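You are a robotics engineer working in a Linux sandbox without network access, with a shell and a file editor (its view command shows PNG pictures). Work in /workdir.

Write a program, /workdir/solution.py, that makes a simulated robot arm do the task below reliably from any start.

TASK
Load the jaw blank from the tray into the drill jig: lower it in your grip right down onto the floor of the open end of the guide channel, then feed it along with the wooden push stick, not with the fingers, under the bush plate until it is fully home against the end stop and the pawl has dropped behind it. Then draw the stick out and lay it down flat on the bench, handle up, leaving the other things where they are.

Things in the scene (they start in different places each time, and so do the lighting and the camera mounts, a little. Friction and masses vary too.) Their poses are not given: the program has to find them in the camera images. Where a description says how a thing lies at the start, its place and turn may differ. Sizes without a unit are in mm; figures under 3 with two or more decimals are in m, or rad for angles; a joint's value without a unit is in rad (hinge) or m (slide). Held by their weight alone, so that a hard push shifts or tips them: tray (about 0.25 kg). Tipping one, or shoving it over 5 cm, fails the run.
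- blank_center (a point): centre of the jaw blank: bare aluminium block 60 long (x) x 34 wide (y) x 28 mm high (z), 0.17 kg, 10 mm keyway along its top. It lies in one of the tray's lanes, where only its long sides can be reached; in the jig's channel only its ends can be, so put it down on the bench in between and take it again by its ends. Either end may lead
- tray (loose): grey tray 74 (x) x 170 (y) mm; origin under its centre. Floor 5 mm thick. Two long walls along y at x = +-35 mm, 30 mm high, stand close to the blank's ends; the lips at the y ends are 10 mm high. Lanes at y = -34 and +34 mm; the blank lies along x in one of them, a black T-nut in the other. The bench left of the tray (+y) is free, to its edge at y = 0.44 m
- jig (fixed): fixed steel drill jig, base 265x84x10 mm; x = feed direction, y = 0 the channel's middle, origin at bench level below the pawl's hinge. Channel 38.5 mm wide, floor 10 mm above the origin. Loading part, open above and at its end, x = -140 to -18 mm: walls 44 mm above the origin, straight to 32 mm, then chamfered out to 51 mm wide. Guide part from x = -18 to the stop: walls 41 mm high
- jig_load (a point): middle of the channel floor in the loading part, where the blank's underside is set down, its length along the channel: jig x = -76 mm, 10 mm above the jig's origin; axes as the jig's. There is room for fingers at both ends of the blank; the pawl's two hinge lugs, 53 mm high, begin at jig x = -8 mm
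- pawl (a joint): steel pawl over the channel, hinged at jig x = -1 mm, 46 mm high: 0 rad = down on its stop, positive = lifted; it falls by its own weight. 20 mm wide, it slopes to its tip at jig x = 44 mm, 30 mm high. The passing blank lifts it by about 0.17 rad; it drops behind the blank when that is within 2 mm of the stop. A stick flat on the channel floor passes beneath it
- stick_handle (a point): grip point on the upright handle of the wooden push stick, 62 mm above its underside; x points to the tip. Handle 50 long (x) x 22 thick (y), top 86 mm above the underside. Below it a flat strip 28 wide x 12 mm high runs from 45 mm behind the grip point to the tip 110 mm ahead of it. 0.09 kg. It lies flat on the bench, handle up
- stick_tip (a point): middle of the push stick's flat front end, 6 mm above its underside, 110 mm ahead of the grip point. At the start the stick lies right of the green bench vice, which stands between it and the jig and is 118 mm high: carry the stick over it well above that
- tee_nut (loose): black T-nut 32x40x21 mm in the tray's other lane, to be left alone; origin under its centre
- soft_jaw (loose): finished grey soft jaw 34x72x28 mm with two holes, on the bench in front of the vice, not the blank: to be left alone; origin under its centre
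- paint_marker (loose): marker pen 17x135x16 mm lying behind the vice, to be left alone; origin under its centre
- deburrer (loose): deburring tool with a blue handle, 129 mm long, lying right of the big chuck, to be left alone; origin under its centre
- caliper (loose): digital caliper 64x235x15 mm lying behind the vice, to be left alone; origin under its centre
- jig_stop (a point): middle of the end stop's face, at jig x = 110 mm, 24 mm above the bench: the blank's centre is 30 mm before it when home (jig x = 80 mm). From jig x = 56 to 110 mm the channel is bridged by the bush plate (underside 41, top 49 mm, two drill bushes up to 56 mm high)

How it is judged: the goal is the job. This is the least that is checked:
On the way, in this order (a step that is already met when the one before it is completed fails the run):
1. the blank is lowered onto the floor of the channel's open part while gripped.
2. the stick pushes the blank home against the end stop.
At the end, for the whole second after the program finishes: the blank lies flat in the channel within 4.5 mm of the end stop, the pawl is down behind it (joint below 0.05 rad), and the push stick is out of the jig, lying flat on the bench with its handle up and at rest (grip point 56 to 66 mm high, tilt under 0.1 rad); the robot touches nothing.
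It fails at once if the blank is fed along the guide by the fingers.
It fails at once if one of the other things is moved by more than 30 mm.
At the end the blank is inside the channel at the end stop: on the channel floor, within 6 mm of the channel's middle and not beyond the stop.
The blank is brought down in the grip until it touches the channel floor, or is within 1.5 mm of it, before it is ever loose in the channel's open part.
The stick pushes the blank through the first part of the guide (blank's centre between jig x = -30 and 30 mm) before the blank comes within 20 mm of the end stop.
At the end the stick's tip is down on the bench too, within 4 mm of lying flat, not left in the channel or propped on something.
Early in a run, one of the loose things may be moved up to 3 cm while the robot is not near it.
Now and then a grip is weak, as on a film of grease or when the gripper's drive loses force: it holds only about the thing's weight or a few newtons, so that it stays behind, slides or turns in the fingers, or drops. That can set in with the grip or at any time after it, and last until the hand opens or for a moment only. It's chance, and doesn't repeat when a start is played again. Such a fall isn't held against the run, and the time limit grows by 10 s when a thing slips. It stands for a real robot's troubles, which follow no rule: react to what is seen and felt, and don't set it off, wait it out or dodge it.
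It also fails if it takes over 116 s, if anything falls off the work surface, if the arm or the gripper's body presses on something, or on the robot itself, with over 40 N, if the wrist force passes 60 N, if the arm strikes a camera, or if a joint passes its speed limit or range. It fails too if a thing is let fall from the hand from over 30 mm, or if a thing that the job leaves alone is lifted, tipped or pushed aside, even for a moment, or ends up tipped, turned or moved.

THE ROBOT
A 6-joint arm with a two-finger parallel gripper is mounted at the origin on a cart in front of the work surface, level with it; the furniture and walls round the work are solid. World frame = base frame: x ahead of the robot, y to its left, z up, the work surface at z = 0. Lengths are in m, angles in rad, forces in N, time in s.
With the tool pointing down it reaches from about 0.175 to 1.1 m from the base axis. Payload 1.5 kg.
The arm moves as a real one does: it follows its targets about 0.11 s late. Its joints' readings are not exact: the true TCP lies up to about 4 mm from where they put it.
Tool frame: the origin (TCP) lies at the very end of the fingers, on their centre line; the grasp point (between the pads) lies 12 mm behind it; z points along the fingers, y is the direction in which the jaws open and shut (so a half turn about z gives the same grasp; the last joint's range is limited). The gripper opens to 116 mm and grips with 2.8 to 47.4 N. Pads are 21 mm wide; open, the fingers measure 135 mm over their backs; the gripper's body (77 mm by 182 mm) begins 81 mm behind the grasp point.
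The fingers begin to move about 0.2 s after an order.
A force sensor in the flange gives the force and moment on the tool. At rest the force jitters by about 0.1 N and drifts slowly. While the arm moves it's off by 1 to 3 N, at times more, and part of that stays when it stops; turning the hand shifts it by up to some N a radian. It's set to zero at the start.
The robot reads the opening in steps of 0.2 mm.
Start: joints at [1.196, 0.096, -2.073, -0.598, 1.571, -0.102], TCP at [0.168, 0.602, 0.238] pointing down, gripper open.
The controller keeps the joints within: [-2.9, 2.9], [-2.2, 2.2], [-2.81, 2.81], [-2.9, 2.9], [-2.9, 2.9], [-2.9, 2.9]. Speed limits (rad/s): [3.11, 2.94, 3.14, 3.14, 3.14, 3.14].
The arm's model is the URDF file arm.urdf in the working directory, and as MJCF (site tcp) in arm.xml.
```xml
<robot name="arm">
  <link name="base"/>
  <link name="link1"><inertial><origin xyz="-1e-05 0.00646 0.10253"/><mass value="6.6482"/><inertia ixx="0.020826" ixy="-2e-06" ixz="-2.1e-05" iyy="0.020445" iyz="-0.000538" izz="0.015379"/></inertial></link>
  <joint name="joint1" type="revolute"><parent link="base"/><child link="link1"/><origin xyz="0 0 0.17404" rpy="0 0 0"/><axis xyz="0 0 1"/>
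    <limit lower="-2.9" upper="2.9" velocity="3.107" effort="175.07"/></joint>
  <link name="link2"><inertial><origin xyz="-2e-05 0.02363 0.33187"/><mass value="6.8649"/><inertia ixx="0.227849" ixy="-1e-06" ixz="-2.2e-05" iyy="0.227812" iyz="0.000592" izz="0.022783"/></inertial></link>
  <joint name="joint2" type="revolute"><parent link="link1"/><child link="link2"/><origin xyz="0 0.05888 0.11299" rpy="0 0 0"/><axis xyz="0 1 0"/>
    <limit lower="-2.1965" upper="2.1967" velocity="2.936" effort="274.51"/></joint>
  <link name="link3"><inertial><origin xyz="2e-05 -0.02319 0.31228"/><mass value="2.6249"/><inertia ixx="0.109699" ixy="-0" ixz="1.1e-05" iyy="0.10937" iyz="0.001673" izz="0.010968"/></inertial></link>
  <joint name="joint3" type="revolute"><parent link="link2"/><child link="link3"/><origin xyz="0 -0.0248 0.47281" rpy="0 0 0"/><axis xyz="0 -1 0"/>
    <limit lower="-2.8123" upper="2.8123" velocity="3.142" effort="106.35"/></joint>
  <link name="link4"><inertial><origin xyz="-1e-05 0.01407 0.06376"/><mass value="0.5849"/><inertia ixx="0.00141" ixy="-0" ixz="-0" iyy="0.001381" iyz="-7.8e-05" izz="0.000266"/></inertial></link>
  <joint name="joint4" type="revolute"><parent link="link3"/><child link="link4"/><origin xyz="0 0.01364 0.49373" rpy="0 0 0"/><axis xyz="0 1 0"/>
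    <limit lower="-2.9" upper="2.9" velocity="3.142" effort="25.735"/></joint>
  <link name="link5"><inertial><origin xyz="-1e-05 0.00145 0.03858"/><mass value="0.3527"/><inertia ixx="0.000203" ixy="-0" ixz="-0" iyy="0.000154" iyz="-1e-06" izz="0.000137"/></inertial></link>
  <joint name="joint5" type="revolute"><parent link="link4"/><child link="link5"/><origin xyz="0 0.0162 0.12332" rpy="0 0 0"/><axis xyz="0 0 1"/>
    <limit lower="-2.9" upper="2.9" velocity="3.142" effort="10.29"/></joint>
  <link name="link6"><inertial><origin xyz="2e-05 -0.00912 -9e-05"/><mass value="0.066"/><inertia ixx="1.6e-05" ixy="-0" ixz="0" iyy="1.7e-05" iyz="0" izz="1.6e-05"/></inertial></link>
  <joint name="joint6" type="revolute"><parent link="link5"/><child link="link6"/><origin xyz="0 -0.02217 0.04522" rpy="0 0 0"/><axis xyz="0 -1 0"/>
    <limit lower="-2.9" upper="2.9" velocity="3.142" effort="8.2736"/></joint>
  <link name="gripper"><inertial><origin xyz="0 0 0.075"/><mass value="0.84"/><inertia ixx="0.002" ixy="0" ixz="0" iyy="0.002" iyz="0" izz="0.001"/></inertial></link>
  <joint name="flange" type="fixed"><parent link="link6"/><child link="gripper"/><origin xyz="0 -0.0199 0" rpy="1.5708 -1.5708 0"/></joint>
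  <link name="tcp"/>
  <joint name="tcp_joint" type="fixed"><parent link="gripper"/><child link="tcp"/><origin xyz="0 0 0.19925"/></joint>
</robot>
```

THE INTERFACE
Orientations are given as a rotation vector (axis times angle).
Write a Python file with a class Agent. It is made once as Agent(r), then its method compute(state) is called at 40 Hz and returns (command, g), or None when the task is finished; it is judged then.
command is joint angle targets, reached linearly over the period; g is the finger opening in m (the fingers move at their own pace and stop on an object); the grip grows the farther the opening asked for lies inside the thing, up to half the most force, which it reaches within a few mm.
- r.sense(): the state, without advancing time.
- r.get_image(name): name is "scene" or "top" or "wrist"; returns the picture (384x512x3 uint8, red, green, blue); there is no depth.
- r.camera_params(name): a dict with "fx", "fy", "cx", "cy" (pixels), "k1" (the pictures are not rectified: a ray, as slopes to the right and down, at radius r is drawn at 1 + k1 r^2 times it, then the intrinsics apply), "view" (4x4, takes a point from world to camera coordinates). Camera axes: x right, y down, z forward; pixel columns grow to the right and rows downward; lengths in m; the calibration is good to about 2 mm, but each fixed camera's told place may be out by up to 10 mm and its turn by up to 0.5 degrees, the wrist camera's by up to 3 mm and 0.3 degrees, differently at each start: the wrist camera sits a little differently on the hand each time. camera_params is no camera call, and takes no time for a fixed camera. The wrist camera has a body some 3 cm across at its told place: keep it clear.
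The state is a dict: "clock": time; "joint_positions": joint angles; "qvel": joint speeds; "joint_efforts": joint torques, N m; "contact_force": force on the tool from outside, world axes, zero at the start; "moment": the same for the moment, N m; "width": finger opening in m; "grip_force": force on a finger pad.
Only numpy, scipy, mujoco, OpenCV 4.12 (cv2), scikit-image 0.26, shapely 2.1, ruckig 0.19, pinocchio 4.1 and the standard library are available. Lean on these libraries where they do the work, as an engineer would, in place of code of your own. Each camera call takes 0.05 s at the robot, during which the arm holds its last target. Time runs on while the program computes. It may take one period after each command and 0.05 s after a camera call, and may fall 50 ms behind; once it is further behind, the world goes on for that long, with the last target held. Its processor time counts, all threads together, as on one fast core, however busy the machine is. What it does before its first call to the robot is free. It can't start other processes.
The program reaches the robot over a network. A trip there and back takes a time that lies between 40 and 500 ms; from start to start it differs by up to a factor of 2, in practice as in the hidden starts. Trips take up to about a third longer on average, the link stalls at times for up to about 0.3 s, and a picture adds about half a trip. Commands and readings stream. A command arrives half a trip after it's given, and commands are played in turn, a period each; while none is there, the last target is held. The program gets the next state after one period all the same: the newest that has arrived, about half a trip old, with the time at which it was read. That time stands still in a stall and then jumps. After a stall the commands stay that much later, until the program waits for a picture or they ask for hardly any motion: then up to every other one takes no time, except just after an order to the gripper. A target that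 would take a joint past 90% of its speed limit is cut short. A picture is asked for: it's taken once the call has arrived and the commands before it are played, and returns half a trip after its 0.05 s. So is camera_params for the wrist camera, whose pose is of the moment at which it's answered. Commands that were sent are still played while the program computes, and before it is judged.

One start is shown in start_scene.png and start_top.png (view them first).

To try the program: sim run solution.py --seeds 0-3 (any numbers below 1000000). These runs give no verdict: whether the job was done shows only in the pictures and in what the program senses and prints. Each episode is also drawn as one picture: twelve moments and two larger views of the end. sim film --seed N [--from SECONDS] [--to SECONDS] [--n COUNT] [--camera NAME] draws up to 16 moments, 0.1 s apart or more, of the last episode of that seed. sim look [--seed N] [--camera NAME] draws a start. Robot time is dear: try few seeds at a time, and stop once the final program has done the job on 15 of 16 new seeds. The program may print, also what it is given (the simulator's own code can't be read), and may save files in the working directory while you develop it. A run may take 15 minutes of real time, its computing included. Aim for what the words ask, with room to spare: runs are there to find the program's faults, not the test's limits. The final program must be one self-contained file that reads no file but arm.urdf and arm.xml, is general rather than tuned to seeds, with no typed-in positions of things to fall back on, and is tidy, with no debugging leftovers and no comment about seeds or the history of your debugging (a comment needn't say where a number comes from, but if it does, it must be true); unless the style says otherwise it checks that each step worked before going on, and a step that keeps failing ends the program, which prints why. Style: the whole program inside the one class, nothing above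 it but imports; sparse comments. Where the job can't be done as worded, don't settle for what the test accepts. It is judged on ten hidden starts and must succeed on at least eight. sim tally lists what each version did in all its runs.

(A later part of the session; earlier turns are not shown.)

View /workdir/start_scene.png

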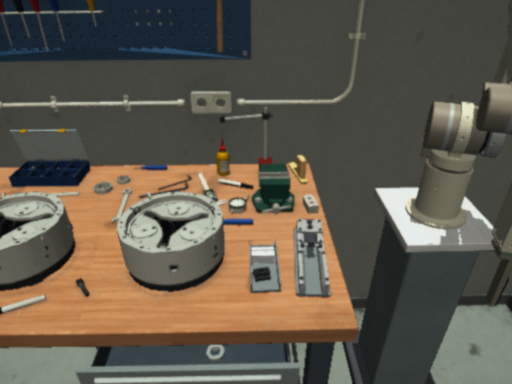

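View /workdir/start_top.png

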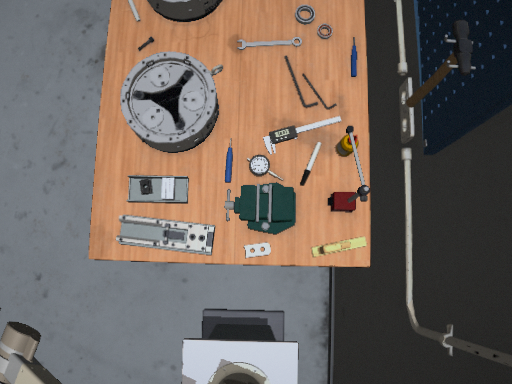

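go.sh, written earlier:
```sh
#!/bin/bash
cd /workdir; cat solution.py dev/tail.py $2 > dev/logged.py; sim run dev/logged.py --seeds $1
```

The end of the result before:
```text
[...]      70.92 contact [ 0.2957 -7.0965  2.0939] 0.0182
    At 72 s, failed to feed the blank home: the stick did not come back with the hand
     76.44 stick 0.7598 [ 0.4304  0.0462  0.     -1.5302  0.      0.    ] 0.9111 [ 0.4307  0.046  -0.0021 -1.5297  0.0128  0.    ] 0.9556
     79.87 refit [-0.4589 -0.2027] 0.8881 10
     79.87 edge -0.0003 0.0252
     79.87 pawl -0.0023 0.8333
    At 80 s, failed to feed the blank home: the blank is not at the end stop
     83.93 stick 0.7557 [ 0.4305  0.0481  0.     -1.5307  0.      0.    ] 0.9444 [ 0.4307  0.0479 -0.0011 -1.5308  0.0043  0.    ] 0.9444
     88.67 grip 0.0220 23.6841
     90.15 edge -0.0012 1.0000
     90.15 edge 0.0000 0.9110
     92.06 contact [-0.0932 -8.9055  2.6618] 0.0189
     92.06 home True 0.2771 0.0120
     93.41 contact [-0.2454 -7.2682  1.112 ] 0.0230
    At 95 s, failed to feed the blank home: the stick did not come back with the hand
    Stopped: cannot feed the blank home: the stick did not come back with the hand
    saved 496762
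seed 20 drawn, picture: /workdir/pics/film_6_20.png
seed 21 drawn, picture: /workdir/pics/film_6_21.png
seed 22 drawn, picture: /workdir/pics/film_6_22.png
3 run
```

```bash
cd /workdir; sed -i "s/k='%d'%(s.lens\['top'\]\['fx'\]\*1000)/k='%d'%(abs(s.lens['top']['view'][0,3])*1e6)/" dev/tail.py; python dev/view.py 496762 im 6 7 8 9 ; python dev/view.py 496762 pl 42 64; sim film --seed 20 --from 40 --to 41.1 --n 4 --camera scene;  sim film --seed 20 --from 40 --to 41.1 --n 4 --camera wrist
```

View /tmp/a.png

View /tmp/b.png

View /workdir/pics/film_6_20.png

```text
picture: /workdir/pics/part_0_20.png
picture: /workdir/pics/part_1_20.png
```

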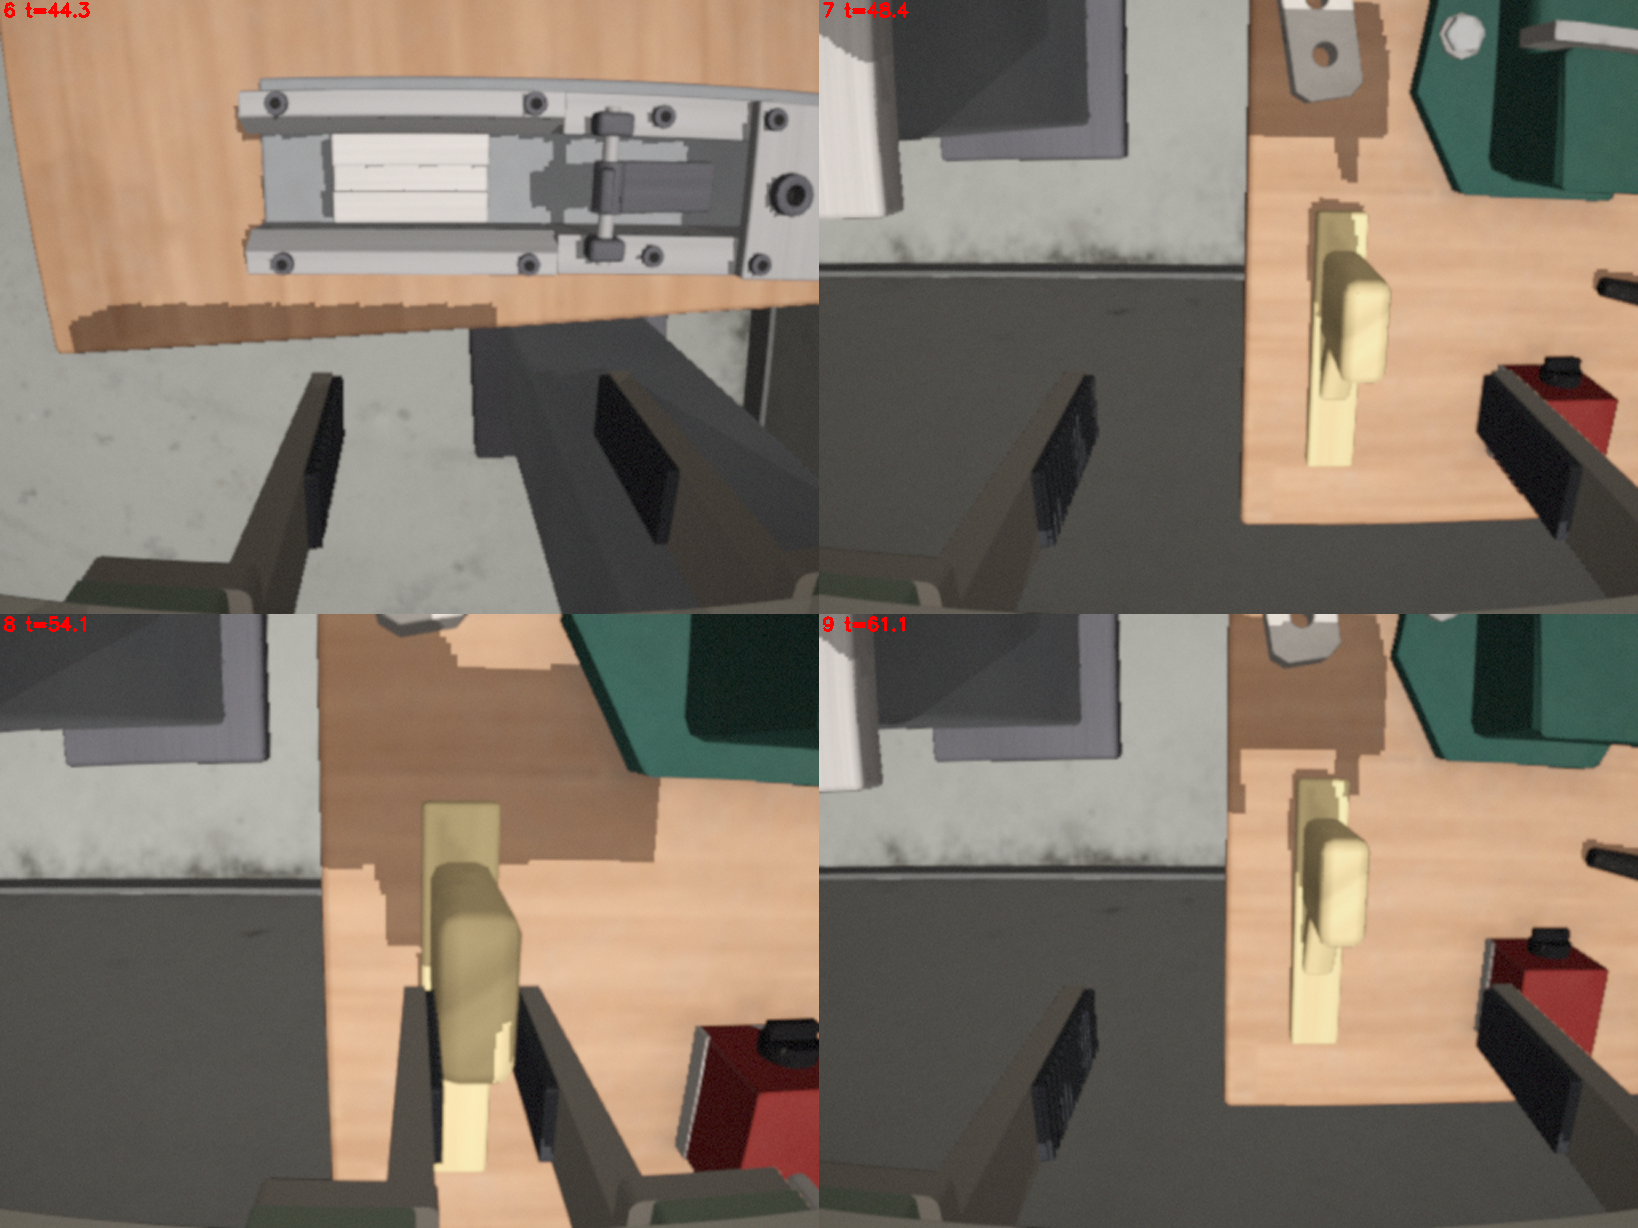

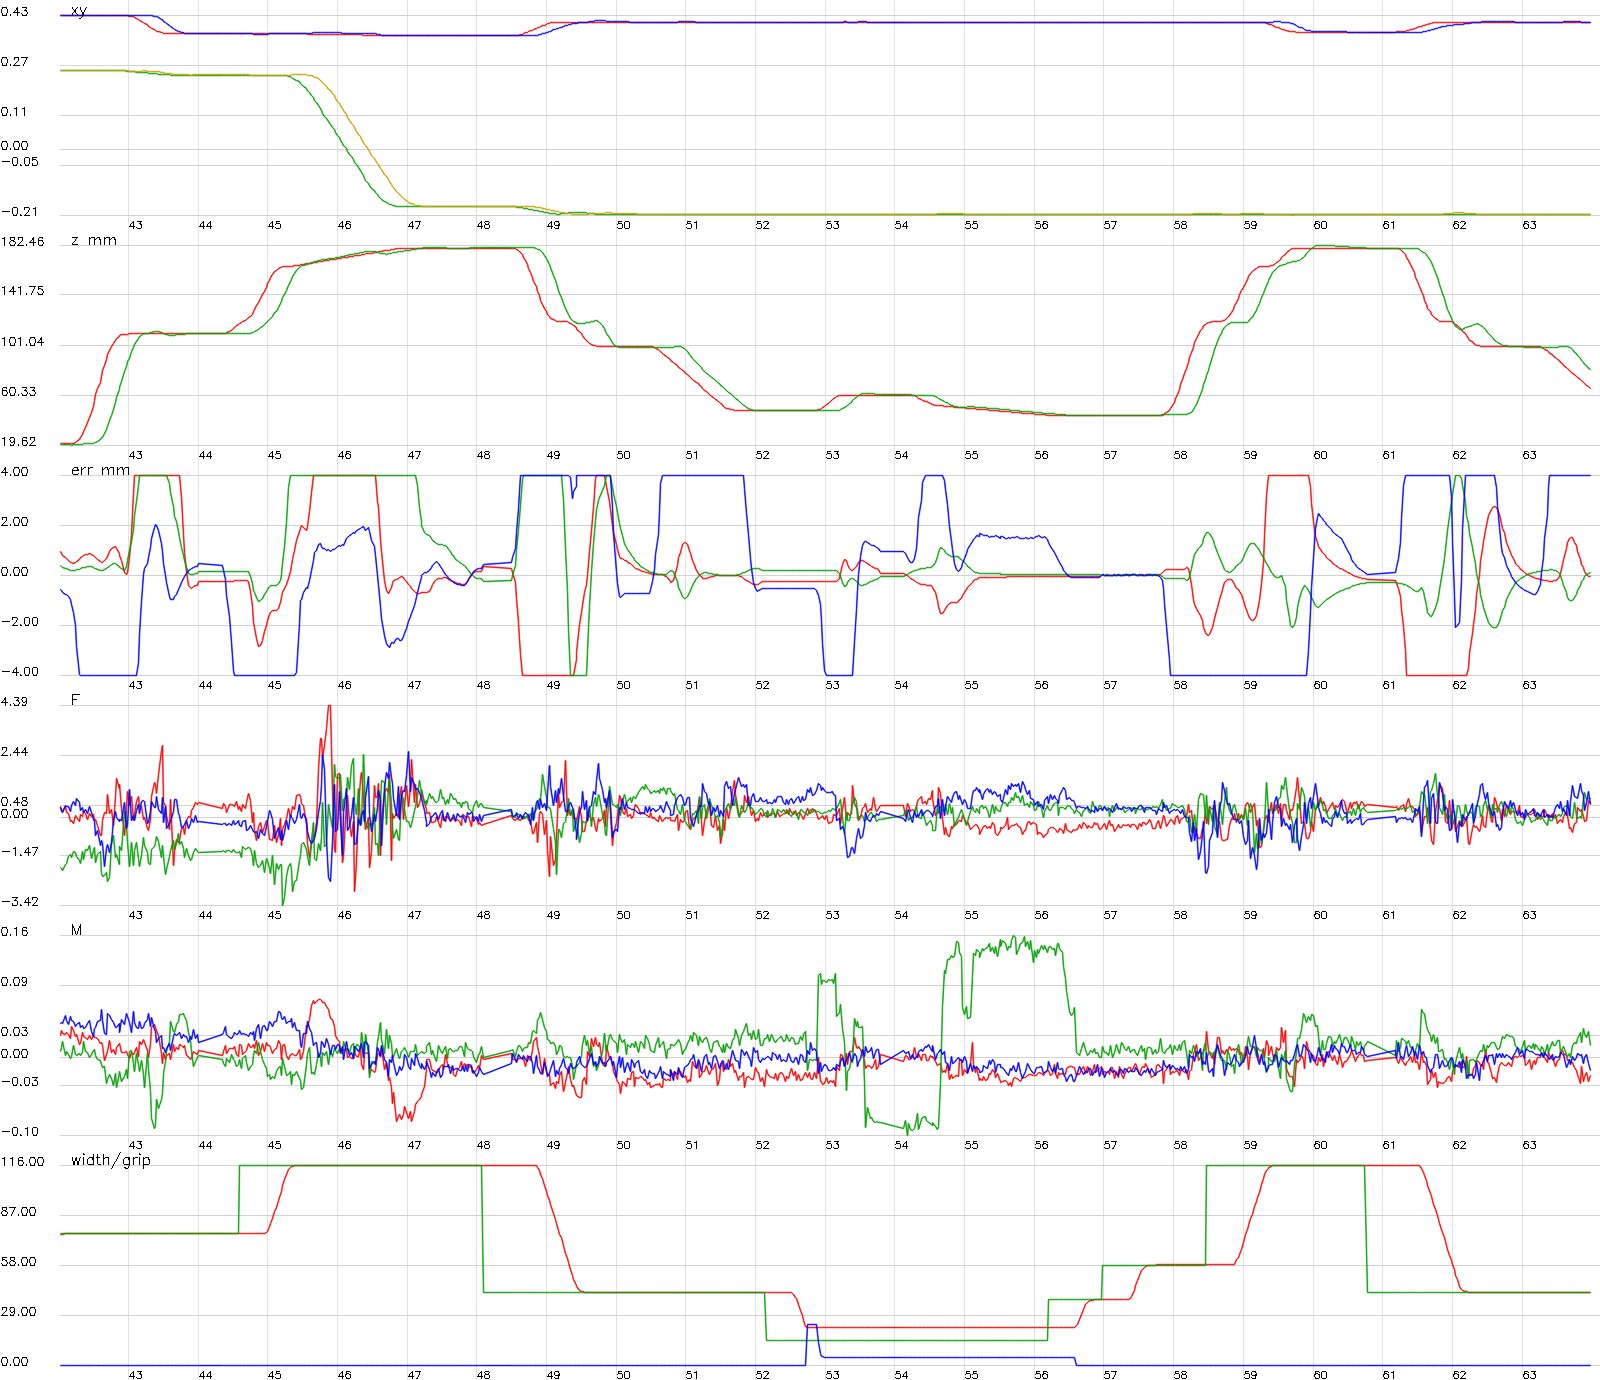

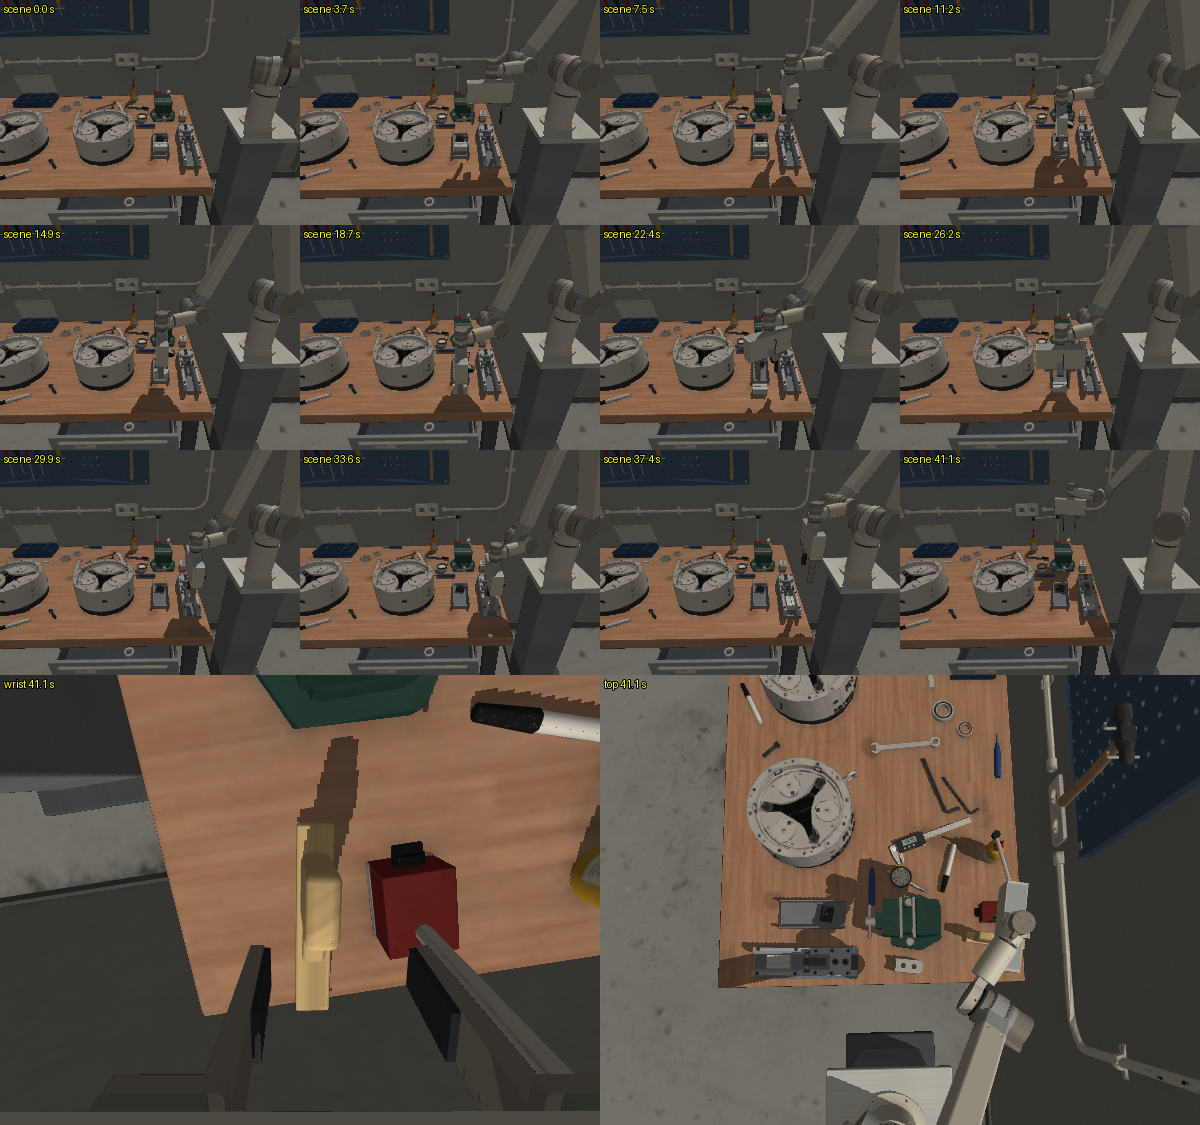

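```bash
cd /workdir; cat > dev/t_s.py <<'E'
from off import *
ims,log=pickle.load(open('data/p1.pkl','rb'))
r=R({'top':ims[0]['par'],'wrist':ims[2]['par']},ims[2]['st2']);a=A(r)
W=[i for i in ims if i['cam']=='wrist']
I=[]
for k in (12,14):
    s=a.develop('wrist',W[k]['im'],fk(W[k]['st']['joint_positions']));im=show(a,s,W[k]['im'],[(np.array([.535,-.283,0,0,0,0]),[a.box(-.025,.025,-.03,.03,.0549,.055),a.box(-.025,.025,-.03,.03,0,.0001),a.box(-.006,.006,-.006,.006,.055,.2)])],1.5);I.append(im)
for i,off in ((ims[0],(.01,.01)),(ims[1],(0.0,0))):
    im=cv2.resize(i['im'][...,::-1],None,fx=7,fy=7,interpolation=cv2.INTER_CUBIC)
    P=lambda x,y,z:tuple(((proj(i['par'],[x+off[0],y+off[1],z])+.5)*7).astype(int))
    for z in (.055,.2,.225,.25): cv2.circle(im,P(.535,-.286,z),3,(0,255,255),-1)
    th=np.linspace(0,6.3,30);cv2.polylines(im,[np.array([P(.535+.015*np.cos(t),-.286+.015*np.sin(t),.225) for t in th])],True,(0,255,0))
    I.append(cv2.getRectSubPix(im,(768,576),tuple(map(float,P(.56,-.286,.15)))))
sheet('/tmp/a.png',I)
E
python dev/t_s.py
```

View /tmp/a.png

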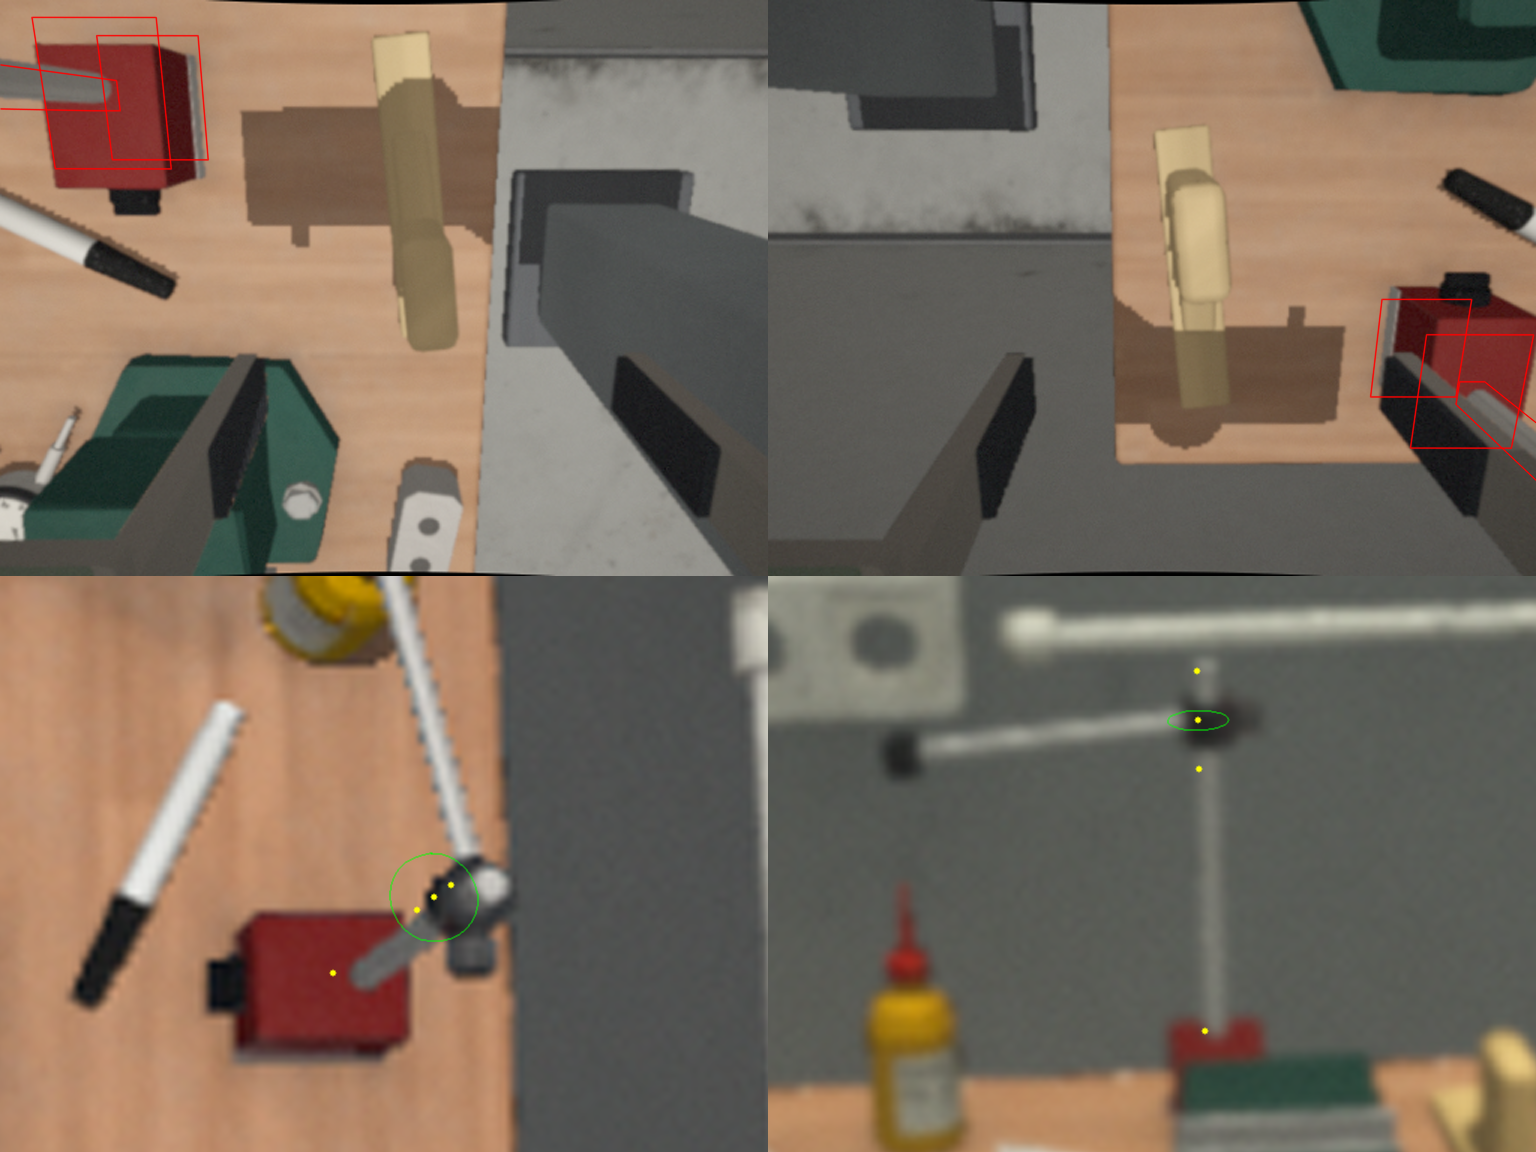

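```bash
cd /workdir; python - <<'E'
s=open('solution.py').read()
def rep(a,b,n=1):
    global s
    assert s.count(a)>=1,a
    s=s.replace(a,b)
def between(a,b,new):
    global s
    i=s.index(a);j=s.index(b,i);s=s[:i]+new+s[j:]
rep("""    STICK_GRIP = (.012, 0, .048)  # the TCP, above the centre of mass
""","""    STICK_GRIP_Z = .049
    # (TCP's x on the handle, hand's lean), best first: upright above the centre of mass.
    STICK_GRIPS = ((.012, 0), (.012, .15), (.012, .3), (.008, .45), (0, .5), (0, .65), (-.010, .65))
""")
rep("""        found, bench = [], np.array([.55, 0, 0, 0, 0, 0])
        for name, probes, z in (("jig", jig, .035), ("tray", tray, .02), ("stick", stick, .01)):
""","""        stand = [(shot.red, rim(-.027, .027, -.032, .032, .010, .015))]
        found, bench = [], np.array([.55, 0, 0, 0, 0, 0])
        for name, probes, z in (("jig", jig, .035), ("tray", tray, .02), ("stick", stick, .01), ("stand", stand, .04)):
""")
rep("self.jig, self.tray, stick = found","self.jig, self.tray, stick, self.stand = found")
rep("for pose in (self.tray, self.stick):","for pose in (self.tray, self.stick, self.stand):")
rep("light=blue / .2, metal=blue / .15 - 2 * wood)","red=np.clip((warm - gold) / .4, 0, 1), light=blue / .2, metal=blue / .15 - 2 * wood)")
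rep("self.at(guess, -.07, -.05, .18 - guess[2], np.pi))","self.at(guess, -.08, -.06, .20 - guess[2], np.pi))")
between("    def pick_stick(","    def push_home(",'''    def pick_stick(self):
        # The dial stand's post, knob and cross-arm are as high as the gripper's body.
        stand = shapely.LineString(self.stand[:2] + ((-.020, 0), (0, 0), (.150, .025)))
        for self.grip_x, self.lean in self.STICK_GRIPS:
            tcp = self.place(self.stick, (self.grip_x, 0, self.STICK_GRIP_Z))
            grip = self.wrapped(np.r_[tcp, self.stick[3] + np.pi, self.lean - self.stick[4], 0])
            clearance = self.footprint(grip, self.box(-.0385, .0385, -.091, .091, .093, .2)).distance(stand)
            if clearance > .018:
                break
        self.note("lean", self.grip_x, self.lean, clearance, self.stand)
        if clearance < .008:
            raise self.Fault("the stick lies too close to the dial stand")
        yield from self.grasp(grip, .022, .050)
        self.grip_z, self.follow = self.STICK_GRIP_Z + self.tcp[2] - grip[2], "stick"
        if not self.tip_in_guide():
            yield from self.move(np.r_[grip[:2], grip[2] + .010 + .1 * abs(self.stick[4]), grip[3], self.lean, 0])
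            if not (yield from self.stick_sits_true()):
                yield from self.set_down(grip)
                yield from self.release()
                raise self.Fault("the stick slipped as it was lifted")

    def hand_for(self, stick):
        return self.wrapped(self.at(stick, self.grip_x, 0, self.grip_z, np.pi) + (0, 0, 0, 0, self.lean, 0))

    def held_stick(self):
        return self.at(self.level(self.tcp), self.grip_x, 0, -self.grip_z, -np.pi)

    def tip_at(self, x, z):
        """The hand pose that has the stick's tip at this jig x and its underside at this height."""
        return self.hand_for(self.at(self.jig, x - self.STICK_TIP, 0, z))

    def tip(self):
        return self.relative(self.jig, self.at(self.held_stick(), self.STICK_TIP))

    def tip_in_guide(self):
        x, y, z = self.tip()[:3]
        return self.CLEAR_OF_PAWL_X - .008 < x < .110 and abs(y) < .015 and z < .025

    def stick_sits_true(self):
        """Whether the grip is firm and both ends of the stick's outline are where the hand should have them."""
        shot = yield from self.look()
        stick = self.held_stick()
        fronts = self.at(stick, self.STICK_TIP, .004, .012), self.at(stick, .0235, .004, .084)
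        front = max(fronts, key=lambda pose: self.project(shot, pose[:3])[1])
        return (self.edge_contrast(shot, shot.yellow, self.at(stick, -.046, 0, .006), .010, .002) > .3
                and self.edge_contrast(shot, -shot.yellow, front, .004, .0025) > .3
                and self.state["grip_force"] > self.FIRM)

''')
rep("self.tip_x()","self.tip()[0]")
rep("self.stick = self.at(self.level(self.tcp), self.STICK_GRIP[0], 0, -self.tcp[2], -np.pi)","self.stick = self.held_stick()")
rep("""grip[2] + .010 + .1 * abs(self.stick[4]), grip[3], self.lean, 0])""","""grip[2] + .010 + .1 * abs(grip[4] - self.lean), grip[3], self.lean, 0])""")
between("    def park_stick(","        shot = yield from self.look()\n        self.refit_jig",'''    def park_stick(self):
        spot = self.free_spot(.070, (0, -.15, -.3), .045, self.at(self.jig, self.LOAD_X, .13))
        self.note("spot", spot)
        grip = self.hand_for(self.at(spot, -self.STICK_MIDDLE))
        height = (self.OVER_VICE if self.tip()[0] > .110 else self.OVER_JIG) + self.grip_z
        yield from self.carry(self.at(grip, z=.030), height)
        yield from self.set_down(grip)
        yield from self.release()

    def check_home(self):
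        yield from self.carry(self.camera_over(self.at(self.jig, self.HOME_REAR_X, -.070, .11, 1.25 * np.pi)), .15)
''')
rep("rear = self.at(self.jig, self.HOME_REAR_X, .013,","rear = self.at(self.jig, self.HOME_REAR_X, -.013,")
rep("yield from self.carry(self.at(grip, z=clearance), grip[2] + clearance + .02)","yield from self.carry(self.at(grip, z=clearance), self.pose[2])")
rep("""        self.spot_blank((yield from self.look()), .07)
""","""        shot = yield from self.look()
        self.refit_jig(shot)
        self.spot_blank(shot, .07)
""")
open('solution.py','w').write(s)
t=open('dev/tail.py').read()
t=t.replace("        out=None\n        try:","""        out=None
        g=st['grip_force']
        if s.held and abs(g-getattr(s,'_g',g))>5: s.note('GRIPFORCE',g,st['width'],s.tcp[:3])
        s._g=g
        try:""")
open('dev/tail.py','w').write(t)
E
cat > dev/t_top.py <<'E'
from off import *
ims,log=pickle.load(open('data/p1.pkl','rb'))
r=R({'top':ims[0]['par'],'wrist':ims[2]['par']},ims[2]['st2'])
a=A(r);N=[];a.note=lambda *x:N.append(x)
def nop(*x,**k):
    return;yield
a.settle=nop
for s in range(48):
    r.im=cv2.imread(f'data/top/{s}.png')[...,::-1];N.clear();t=time.process_time();list(a.survey());t=time.process_time()-t
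    print(s,'%.2f'%t,*[f'{n[2]:.2f}' for n in N],a.stand[:2],(a.stick-a.stand)[:2],end=' | ' if s%2==0 else '\n')
E
python dev/t_top.py; dev/go.sh 20-22
```

```text
0 0.13 0.90 0.95 0.90 0.87 [ 0.544 -0.27 ] [-0.1419  0.0823] | 1 0.13 0.82 0.95 0.90 0.90 [ 0.576 -0.248] [-0.1043  0.0394]
2 0.13 0.91 0.94 0.90 0.88 [ 0.572 -0.254] [-0.13    0.0404] | 3 0.13 0.91 0.95 0.90 0.85 [ 0.566 -0.262] [-0.1013  0.0324]
4 0.13 0.91 0.93 0.83 0.89 [ 0.54  -0.252] [-0.1165  0.0444] | 5 0.13 0.92 0.95 0.76 0.90 [ 0.554 -0.252] [-0.1178  0.113 ]
6 0.13 0.91 0.92 0.89 0.83 [ 0.564 -0.25 ] [-0.1113  0.0639] | 7 0.13 0.91 0.94 0.90 0.87 [ 0.57  -0.238] [-0.1287  0.0823]
8 0.13 0.90 0.94 0.79 0.90 [ 0.554 -0.248] [-0.1191  0.0341] | 9 0.13 0.88 0.92 0.89 0.85 [ 0.558 -0.268] [-0.1114  0.0662]
10 0.13 0.91 0.95 0.87 0.87 [ 0.566 -0.232] [-0.1255  0.0738] | 11 0.13 0.92 0.92 0.90 0.86 [ 0.53  -0.262] [-0.1048  0.0621]
12 0.13 0.91 0.84 0.86 0.87 [ 0.548 -0.242] [-0.0998  0.0623] | 13 0.13 0.87 0.90 0.89 0.86 [ 0.578 -0.27 ] [-0.1187  0.0605]
14 0.13 0.91 0.95 0.89 0.86 [ 0.54 -0.26] [-0.1127  0.0705] | 15 0.13 0.89 0.94 0.64 0.87 [ 0.56  -0.268] [-0.1374  0.09  ]
16 0.13 0.89 0.91 0.88 0.89 [ 0.564 -0.262] [-0.1056  0.0596] | 17 0.13 0.93 0.90 0.90 0.88 [ 0.576 -0.268] [-0.1073  0.0444]
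18 0.13 0.89 0.95 0.90 0.88 [ 0.562 -0.266] [-0.1275  0.0678] | 19 0.13 0.89 0.95 0.89 0.86 [ 0.556 -0.25 ] [-0.1213  0.0833]
20 0.13 0.70 0.95 0.89 0.85 [ 0.564 -0.246] [-0.0674  0.0442] | 21 0.12 0.83 0.92 0.89 0.85 [ 0.532 -0.242] [-0.1382  0.0985]
22 0.13 0.87 0.93 0.84 0.88 [ 0.534 -0.256] [-0.1227  0.0665] | 23 0.13 0.92 0.93 0.90 0.89 [ 0.556 -0.232] [-0.1213  0.0964]
24 0.13 0.83 0.92 0.84 0.87 [ 0.568 -0.272] [-0.1163  0.0794] | 25 0.13 0.80 0.93 0.90 0.85 [ 0.558 -0.242] [-0.098   0.0745]
26 0.13 0.84 0.92 0.89 0.85 [ 0.554 -0.25 ] [-0.0714  0.0422] | 27 0.13 0.89 0.93 0.90 0.88 [ 0.562 -0.236] [-0.0745  0.032 ]
28 0.13 0.82 0.90 0.88 0.85 [ 0.562 -0.24 ] [-0.1013  0.0633] | 29 0.13 0.90 0.93 0.90 0.88 [ 0.536 -0.26 ] [-0.1035  0.0623]
30 0.13 0.78 0.94 0.90 0.86 [ 0.562 -0.26 ] [-0.1116  0.0574] | 31 0.13 0.79 0.93 0.85 0.90 [ 0.558 -0.246] [-0.1408  0.0641]
32 0.13 0.91 0.90 0.85 0.87 [ 0.552 -0.244] [-0.1043  0.0454] | 33 0.13 0.81 0.94 0.89 0.86 [ 0.534 -0.27 ] [-0.1413  0.0545]
34 0.13 0.89 0.93 0.85 0.87 [ 0.578 -0.258] [-0.1036  0.0485] | 35 0.13 0.87 0.94 0.90 0.88 [ 0.552 -0.254] [-0.1272  0.0741]
36 0.13 0.84 0.95 0.90 0.88 [ 0.53  -0.268] [-0.1416  0.1005] | 37 0.13 0.91 0.94 0.90 0.89 [ 0.54  -0.258] [-0.0865  0.0342]
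38 0.13 0.90 0.95 0.90 0.86 [ 0.542 -0.268] [-0.1181  0.0719] | 39 0.13 0.91 0.94 0.88 0.86 [ 0.572 -0.268] [-0.1528  0.0541]
40 0.13 0.89 0.95 0.90 0.86 [ 0.542 -0.274] [-0.1373  0.0524] | 41 0.13 0.89 0.94 0.90 0.84 [ 0.532 -0.256] [-0.128   0.0525]
42 0.13 0.78 0.92 0.89 0.84 [ 0.522 -0.248] [-0.1359  0.0504] | 43 0.13 0.92 0.94 0.83 0.90 [ 0.566 -0.258] [-0.1525  0.0382]
44 0.13 0.87 0.90 0.90 0.87 [ 0.556 -0.268] [-0.0807  0.0325] | 45 0.13 0.81 0.94 0.90 0.89 [ 0.542 -0.25 ] [-0.1227  0.0383]
46 0.13 0.87 0.94 0.90 0.87 [ 0.572 -0.272] [-0.1334  0.0964] | 47 0.13 0.88 0.95 0.90 0.85 [ 0.57  -0.274] [-0.14    0.0563]
seed 20: ran (91.07 s, 0.58 s of it while the program computed)
  peaks (forces smoothed over 0.04 s; joint_speed as a share of its limit): {'wrist_N': 10.2, 'joint_speed': 0.56}
  printed:
      0.56 jig [ 0.414   0.186   0.     -1.5516  0.      0.    ] 0.7005
      0.56 tray [ 0.542   0.182   0.     -0.0116  0.      0.    ] 0.9493
      0.56 stick [ 0.468  -0.274   0.      1.3984  0.      0.    ] 0.8895
      0.56 stand [ 0.54   -0.284   0.      0.1284  0.      0.    ] 0.8483
      6.72 calibrate [-1.1106  0.596  10.346   0.5805  2.3177 -0.4628  4.9758 -2.987  -0.9278] 0.1249 (11 12)
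      8.48 tray [ 0.5434  0.193   0.     -0.0208  0.      0.    ] 1.0000
      8.48 blank [ 0.5448  0.2249  0.005  -0.034   0.      0.    ] 0.9972 1.0000
     12.68 grip 0.0338 23.6914
     13.51 room 0.0510
     13.51 rest [ 0.5511  0.3286  0.     -0.0208  0.      0.    ]
     17.81 contact [-0.5699  0.2071  3.9522] 0.0020
     21.07 refit [-0.5266  0.0131] 0.6393 5
     21.07 blank [ 0.5529  0.3293  0.     -0.0178  0.      0.    ] 1.0000 1.0000
     26.41 grip 0.0598 23.6950
     33.90 contact [ 0.179  -0.8003  3.6562] 0.0011
     33.90 floor 0.0105
     37.01 refit [ 0.748 -0.001] 0.4229 9
     37.01 blank [ 0.4202  0.2753  0.01   -1.6081  0.      0.    ] 0.9944 0.9444
     37.01 in jig -0.0759 -0.0010 0.0100 -0.0069
     41.02 stick 0.7455 [ 0.4705 -0.2532  0.     -1.735   0.      0.    ] 1.0000 [ 0.4706 -0.2535 -0.0008 -1.7353 -0.0034  0.    ] 1.0000
     41.02 lean 0 0.6500 0.0240 [ 0.5449 -0.2704  0.      0.1284  0.      0.    ]
     45.95 grip 0.0220 23.5891
     47.56 edge -0.0020 0.0000
     49.26 contact [-1.2194  0.7937  3.6292] 0.0018
    At 50 s, failed to feed the blank home: the stick slipped as it was lifted
     54.23 stick 0.7471 [ 0.4712 -0.2534  0.     -1.7297  0.      0.    ] 0.9778 [ 0.471  -0.2533  0.0016 -1.7272  0.017   0.    ] 0.9667
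     54.23 lean 0 0.6500 0.0242 [ 0.5449 -0.2704  0.      0.1284  0.      0.    ]
     58.83 grip 0.0220 23.6356
     60.41 edge -0.0020 0.0000
     62.08 contact [-1.2227  0.9054  3.9783] 0.0018
    At 63 s, failed to feed the blank home: the stick slipped as it was lifted
     67.08 stick 0.7477 [ 0.4716 -0.2544  0.     -1.7268  0.      0.    ] 0.9889 [ 0.4716 -0.2545 -0.0002 -1.7266 -0.0006  0.    ] 0.9889
     67.08 lean 0 0.6500 0.0234 [ 0.5449 -0.2704  0.      0.1284  0.      0.    ]
     71.63 grip 0.0220 23.6187
     73.22 edge -0.0020 0.0000
     74.90 contact [-1.3477  0.8387  3.7021] 0.0017
    At 76 s, failed to feed the blank home: the stick slipped as it was lifted
     79.89 stick 0.7480 [ 0.472  -0.2552  0.     -1.7238  0.      0.    ] 0.9778 [ 0.4721 -0.2554 -0.0006 -1.723  -0.0002  0.    ] 0.9889
     79.89 lean 0 0.6500 0.0228 [ 0.5449 -0.2704  0.      0.1284  0.      0.    ]
     84.61 grip 0.0220 23.5757
     86.33 edge -0.0020 0.0000
     87.99 contact [-1.4127  0.4118  3.5867] 0.0017
    At 89 s, failed to feed the blank home: the stick slipped as it was lifted
    Stopped: cannot feed the blank home: the stick slipped as it was lifted
    saved 35965
seed 21: ran (75.7 s, 0.42 s of it while the program computed)
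  peaks (forces smoothed over 0.04 s; joint_speed as a share of its limit): {'wrist_N': 11.59, 'joint_speed': 0.69}
  printed:
      0.53 jig [ 0.434   0.186   0.     -1.6116  0.      0.    ] 0.8556
      0.53 tray [ 0.604   0.262   0.     -3.0616  0.      0.    ] 0.9233
      0.53 stick [ 0.406  -0.198   0.      1.5784  0.      0.    ] 0.8883
      0.53 stand [ 0.55   -0.264   0.      0.1284  0.      0.    ] 0.8570
      6.21 calibrate [-1.8353  1.522   3.6168  0.0267  2.3789 -0.5522  0.4716 -2.9656 -0.9117] 0.0985 (12 12)
      8.53 tray [ 0.5916  0.2506  0.     -3.0678  0.      0.    ] 0.9556
      8.53 blank [ 0.594   0.215   0.005  -3.0814  0.      0.    ] 0.9943 1.0000
     12.88 grip 0.0338 23.6930
     13.71 room 0.0510
     13.71 rest [0.5626 0.3843 0.     0.0738 0.     0.    ]
     18.26 contact [-1.1658 -0.3439  3.66  ] 0.0020
     21.32 blank [0.5643 0.3849 0.     0.0729 0.     0.    ] 1.0000 1.0000
     26.64 grip 0.0598 23.6979
     33.95 contact [-1.2161  0.0726  3.6852] 0.0017
     33.95 floor 0.0110
     36.89 refit [ 0.2523 -0.0193] 0.3208 9
     36.89 blank [ 0.4345  0.2537  0.01   -1.644   0.      0.    ] 0.9968 1.0000
     36.89 in jig -0.0768 0.0015 0.0100 0.0039
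     40.33 stick 0.7486 [ 0.4106 -0.1988  0.     -1.5655  0.      0.    ] 0.9444 [ 0.411  -0.1995 -0.002  -1.5661 -0.0023  0.    ] 0.9556
     40.33 lean 0.0120 0 0.0319 [ 0.5432 -0.2725  0.      0.1284  0.      0.    ]
     45.02 grip 0.0220 23.6724
     46.23 edge 0.0000 1.0000
     46.23 edge -0.0005 0.8402
     51.17 edge -0.0004 1.0000
     51.17 edge -0.0015 0.9736
     58.92 contact [-0.8034  6.1044  1.0046] 0.0022
     58.92 home True 0.0498 0.0122
     62.40 edge 0.0000 0.9961
     62.40 edge -0.0015 0.9840
     62.40 room 0.0450
     62.40 spot [0.6046 0.381  0.     0.     0.     0.    ]
     67.75 contact [-1.0202 -0.3546  4.0211] 0.0017
     71.48 stick 0.7496 [ 0.5722  0.3812  0.     -0.0001  0.      0.    ] 0.9556 [ 0.5725  0.3814 -0.0013  0.0013  0.0057  0.    ] 1.0000
     74.20 refit [-0.4833  0.2067] 0.9680 10
     74.20 edge -0.0009 1.4432
     74.20 pawl 0.0173 0.6444
    Done: the blank is home, the pawl is down and the stick lies on the bench
    saved 39158
seed 22: ran (92.55 s, 0.62 s of it while the program computed)
  peaks (forces smoothed over 0.04 s; joint_speed as a share of its limit): {'wrist_N': 14.11, 'joint_speed': 0.6}
  printed:
      0.73 jig [ 0.418   0.218   0.     -1.5016  0.      0.    ] 0.8788
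      0.73 tray [ 0.536   0.186   0.     -3.1016  0.      0.    ] 0.9407
      0.73 stick [ 0.408  -0.246   0.     -1.6116  0.      0.    ] 0.8402
      0.73 stand [ 0.536  -0.276   0.      0.2284  0.      0.    ] 0.8745
      6.98 calibrate [-1.1507  1.7902 -2.9183 -0.5462  0.833  -2.8866 -0.6505 -0.9485 -0.2121] 0.0714 (12 12)
      9.05 tray [ 0.5352  0.1872  0.     -3.105   0.      0.    ] 1.0000
      9.05 blank [ 0.5352  0.1535  0.005  -3.1307  0.      0.    ] 0.9468 0.9556
     13.78 grip 0.0338 23.6925
     14.60 room 0.0510
     14.60 rest [0.547  0.3225 0.     0.0366 0.     0.    ]
     14.79 GRIPFORCE 4.9878 0.0313 [0.5372 0.1539 0.0282]
    At 15 s, failed to load the blank: it slipped out of the fingers
     18.44 refit [-0.5656 -0.028 ] 0.4688 8
     18.44 blank [0.5364 0.1561 0.005  0.0134 0.     0.    ] 0.9956 1.0000
     23.45 grip 0.0338 23.6973
     24.25 room 0.0510
     24.25 rest [0.547  0.323  0.     0.0366 0.     0.    ]
     29.05 contact [-1.0405  0.0835  4.1744] 0.0025
     32.44 refit [ 0.3146 -0.1893] 0.5113 5
     32.44 blank [0.5498 0.3236 0.     0.0392 0.     0.    ] 1.0000 1.0000
     38.07 grip 0.0598 23.6987
     45.77 contact [-1.7182 -0.4384  4.0232] 0.0023
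     45.77 floor 0.0107
     49.08 refit [0.436  0.2414] 0.2936 9
     49.08 blank [ 0.4188  0.298   0.01   -1.5302  0.      0.    ] 0.9971 1.0000
     49.08 in jig -0.0774 0.0017 0.0100 0.0043
     53.30 stick 0.7502 [ 0.429  -0.2204  0.     -1.6238  0.      0.    ] 0.9333 [ 0.4297 -0.2215 -0.0034 -1.6256 -0.0021  0.    ] 0.9333
     53.30 lean 0.0120 0.3000 0.0267 [ 0.5378 -0.2732  0.      0.2284  0.      0.    ]
     58.74 grip 0.0220 23.6865
     61.14 edge -0.0016 1.0000
     61.14 edge 0.0000 0.9779
     66.35 edge -0.0012 1.0000
     66.35 edge -0.0010 0.9592
     74.75 contact [-2.3692  6.333   0.455 ] 0.0032
     74.75 home True 0.0497 0.0122
     78.60 edge -0.0016 0.9967
     78.60 edge -0.0010 0.9999
     78.60 room 0.0450
     78.60 spot [ 0.556   0.3673  0.     -0.3     0.      0.    ]
     83.94 contact [-1.241  -0.1738  3.8349] 0.0023
     88.01 stick 0.7396 [ 0.526   0.3776  0.     -0.2987  0.      0.    ] 0.9444 [ 0.5266  0.3778 -0.0024 -0.2987 -0.0007  0.    ] 0.9556
     91.03 refit [-0.4779 -0.0918] 0.4111 10
     91.03 edge -0.0015 2.4293
     91.03 pawl 0.0318 0.5000
    Done: the blank is home, the pawl is down and the stick lies on the bench
    saved 26673
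seed 20 drawn, picture: /workdir/pics/film_9_20.png
seed 21 drawn, picture: /workdir/pics/film_9_21.png
seed 22 drawn, picture: /workdir/pics/film_9_22.png
3 run
```

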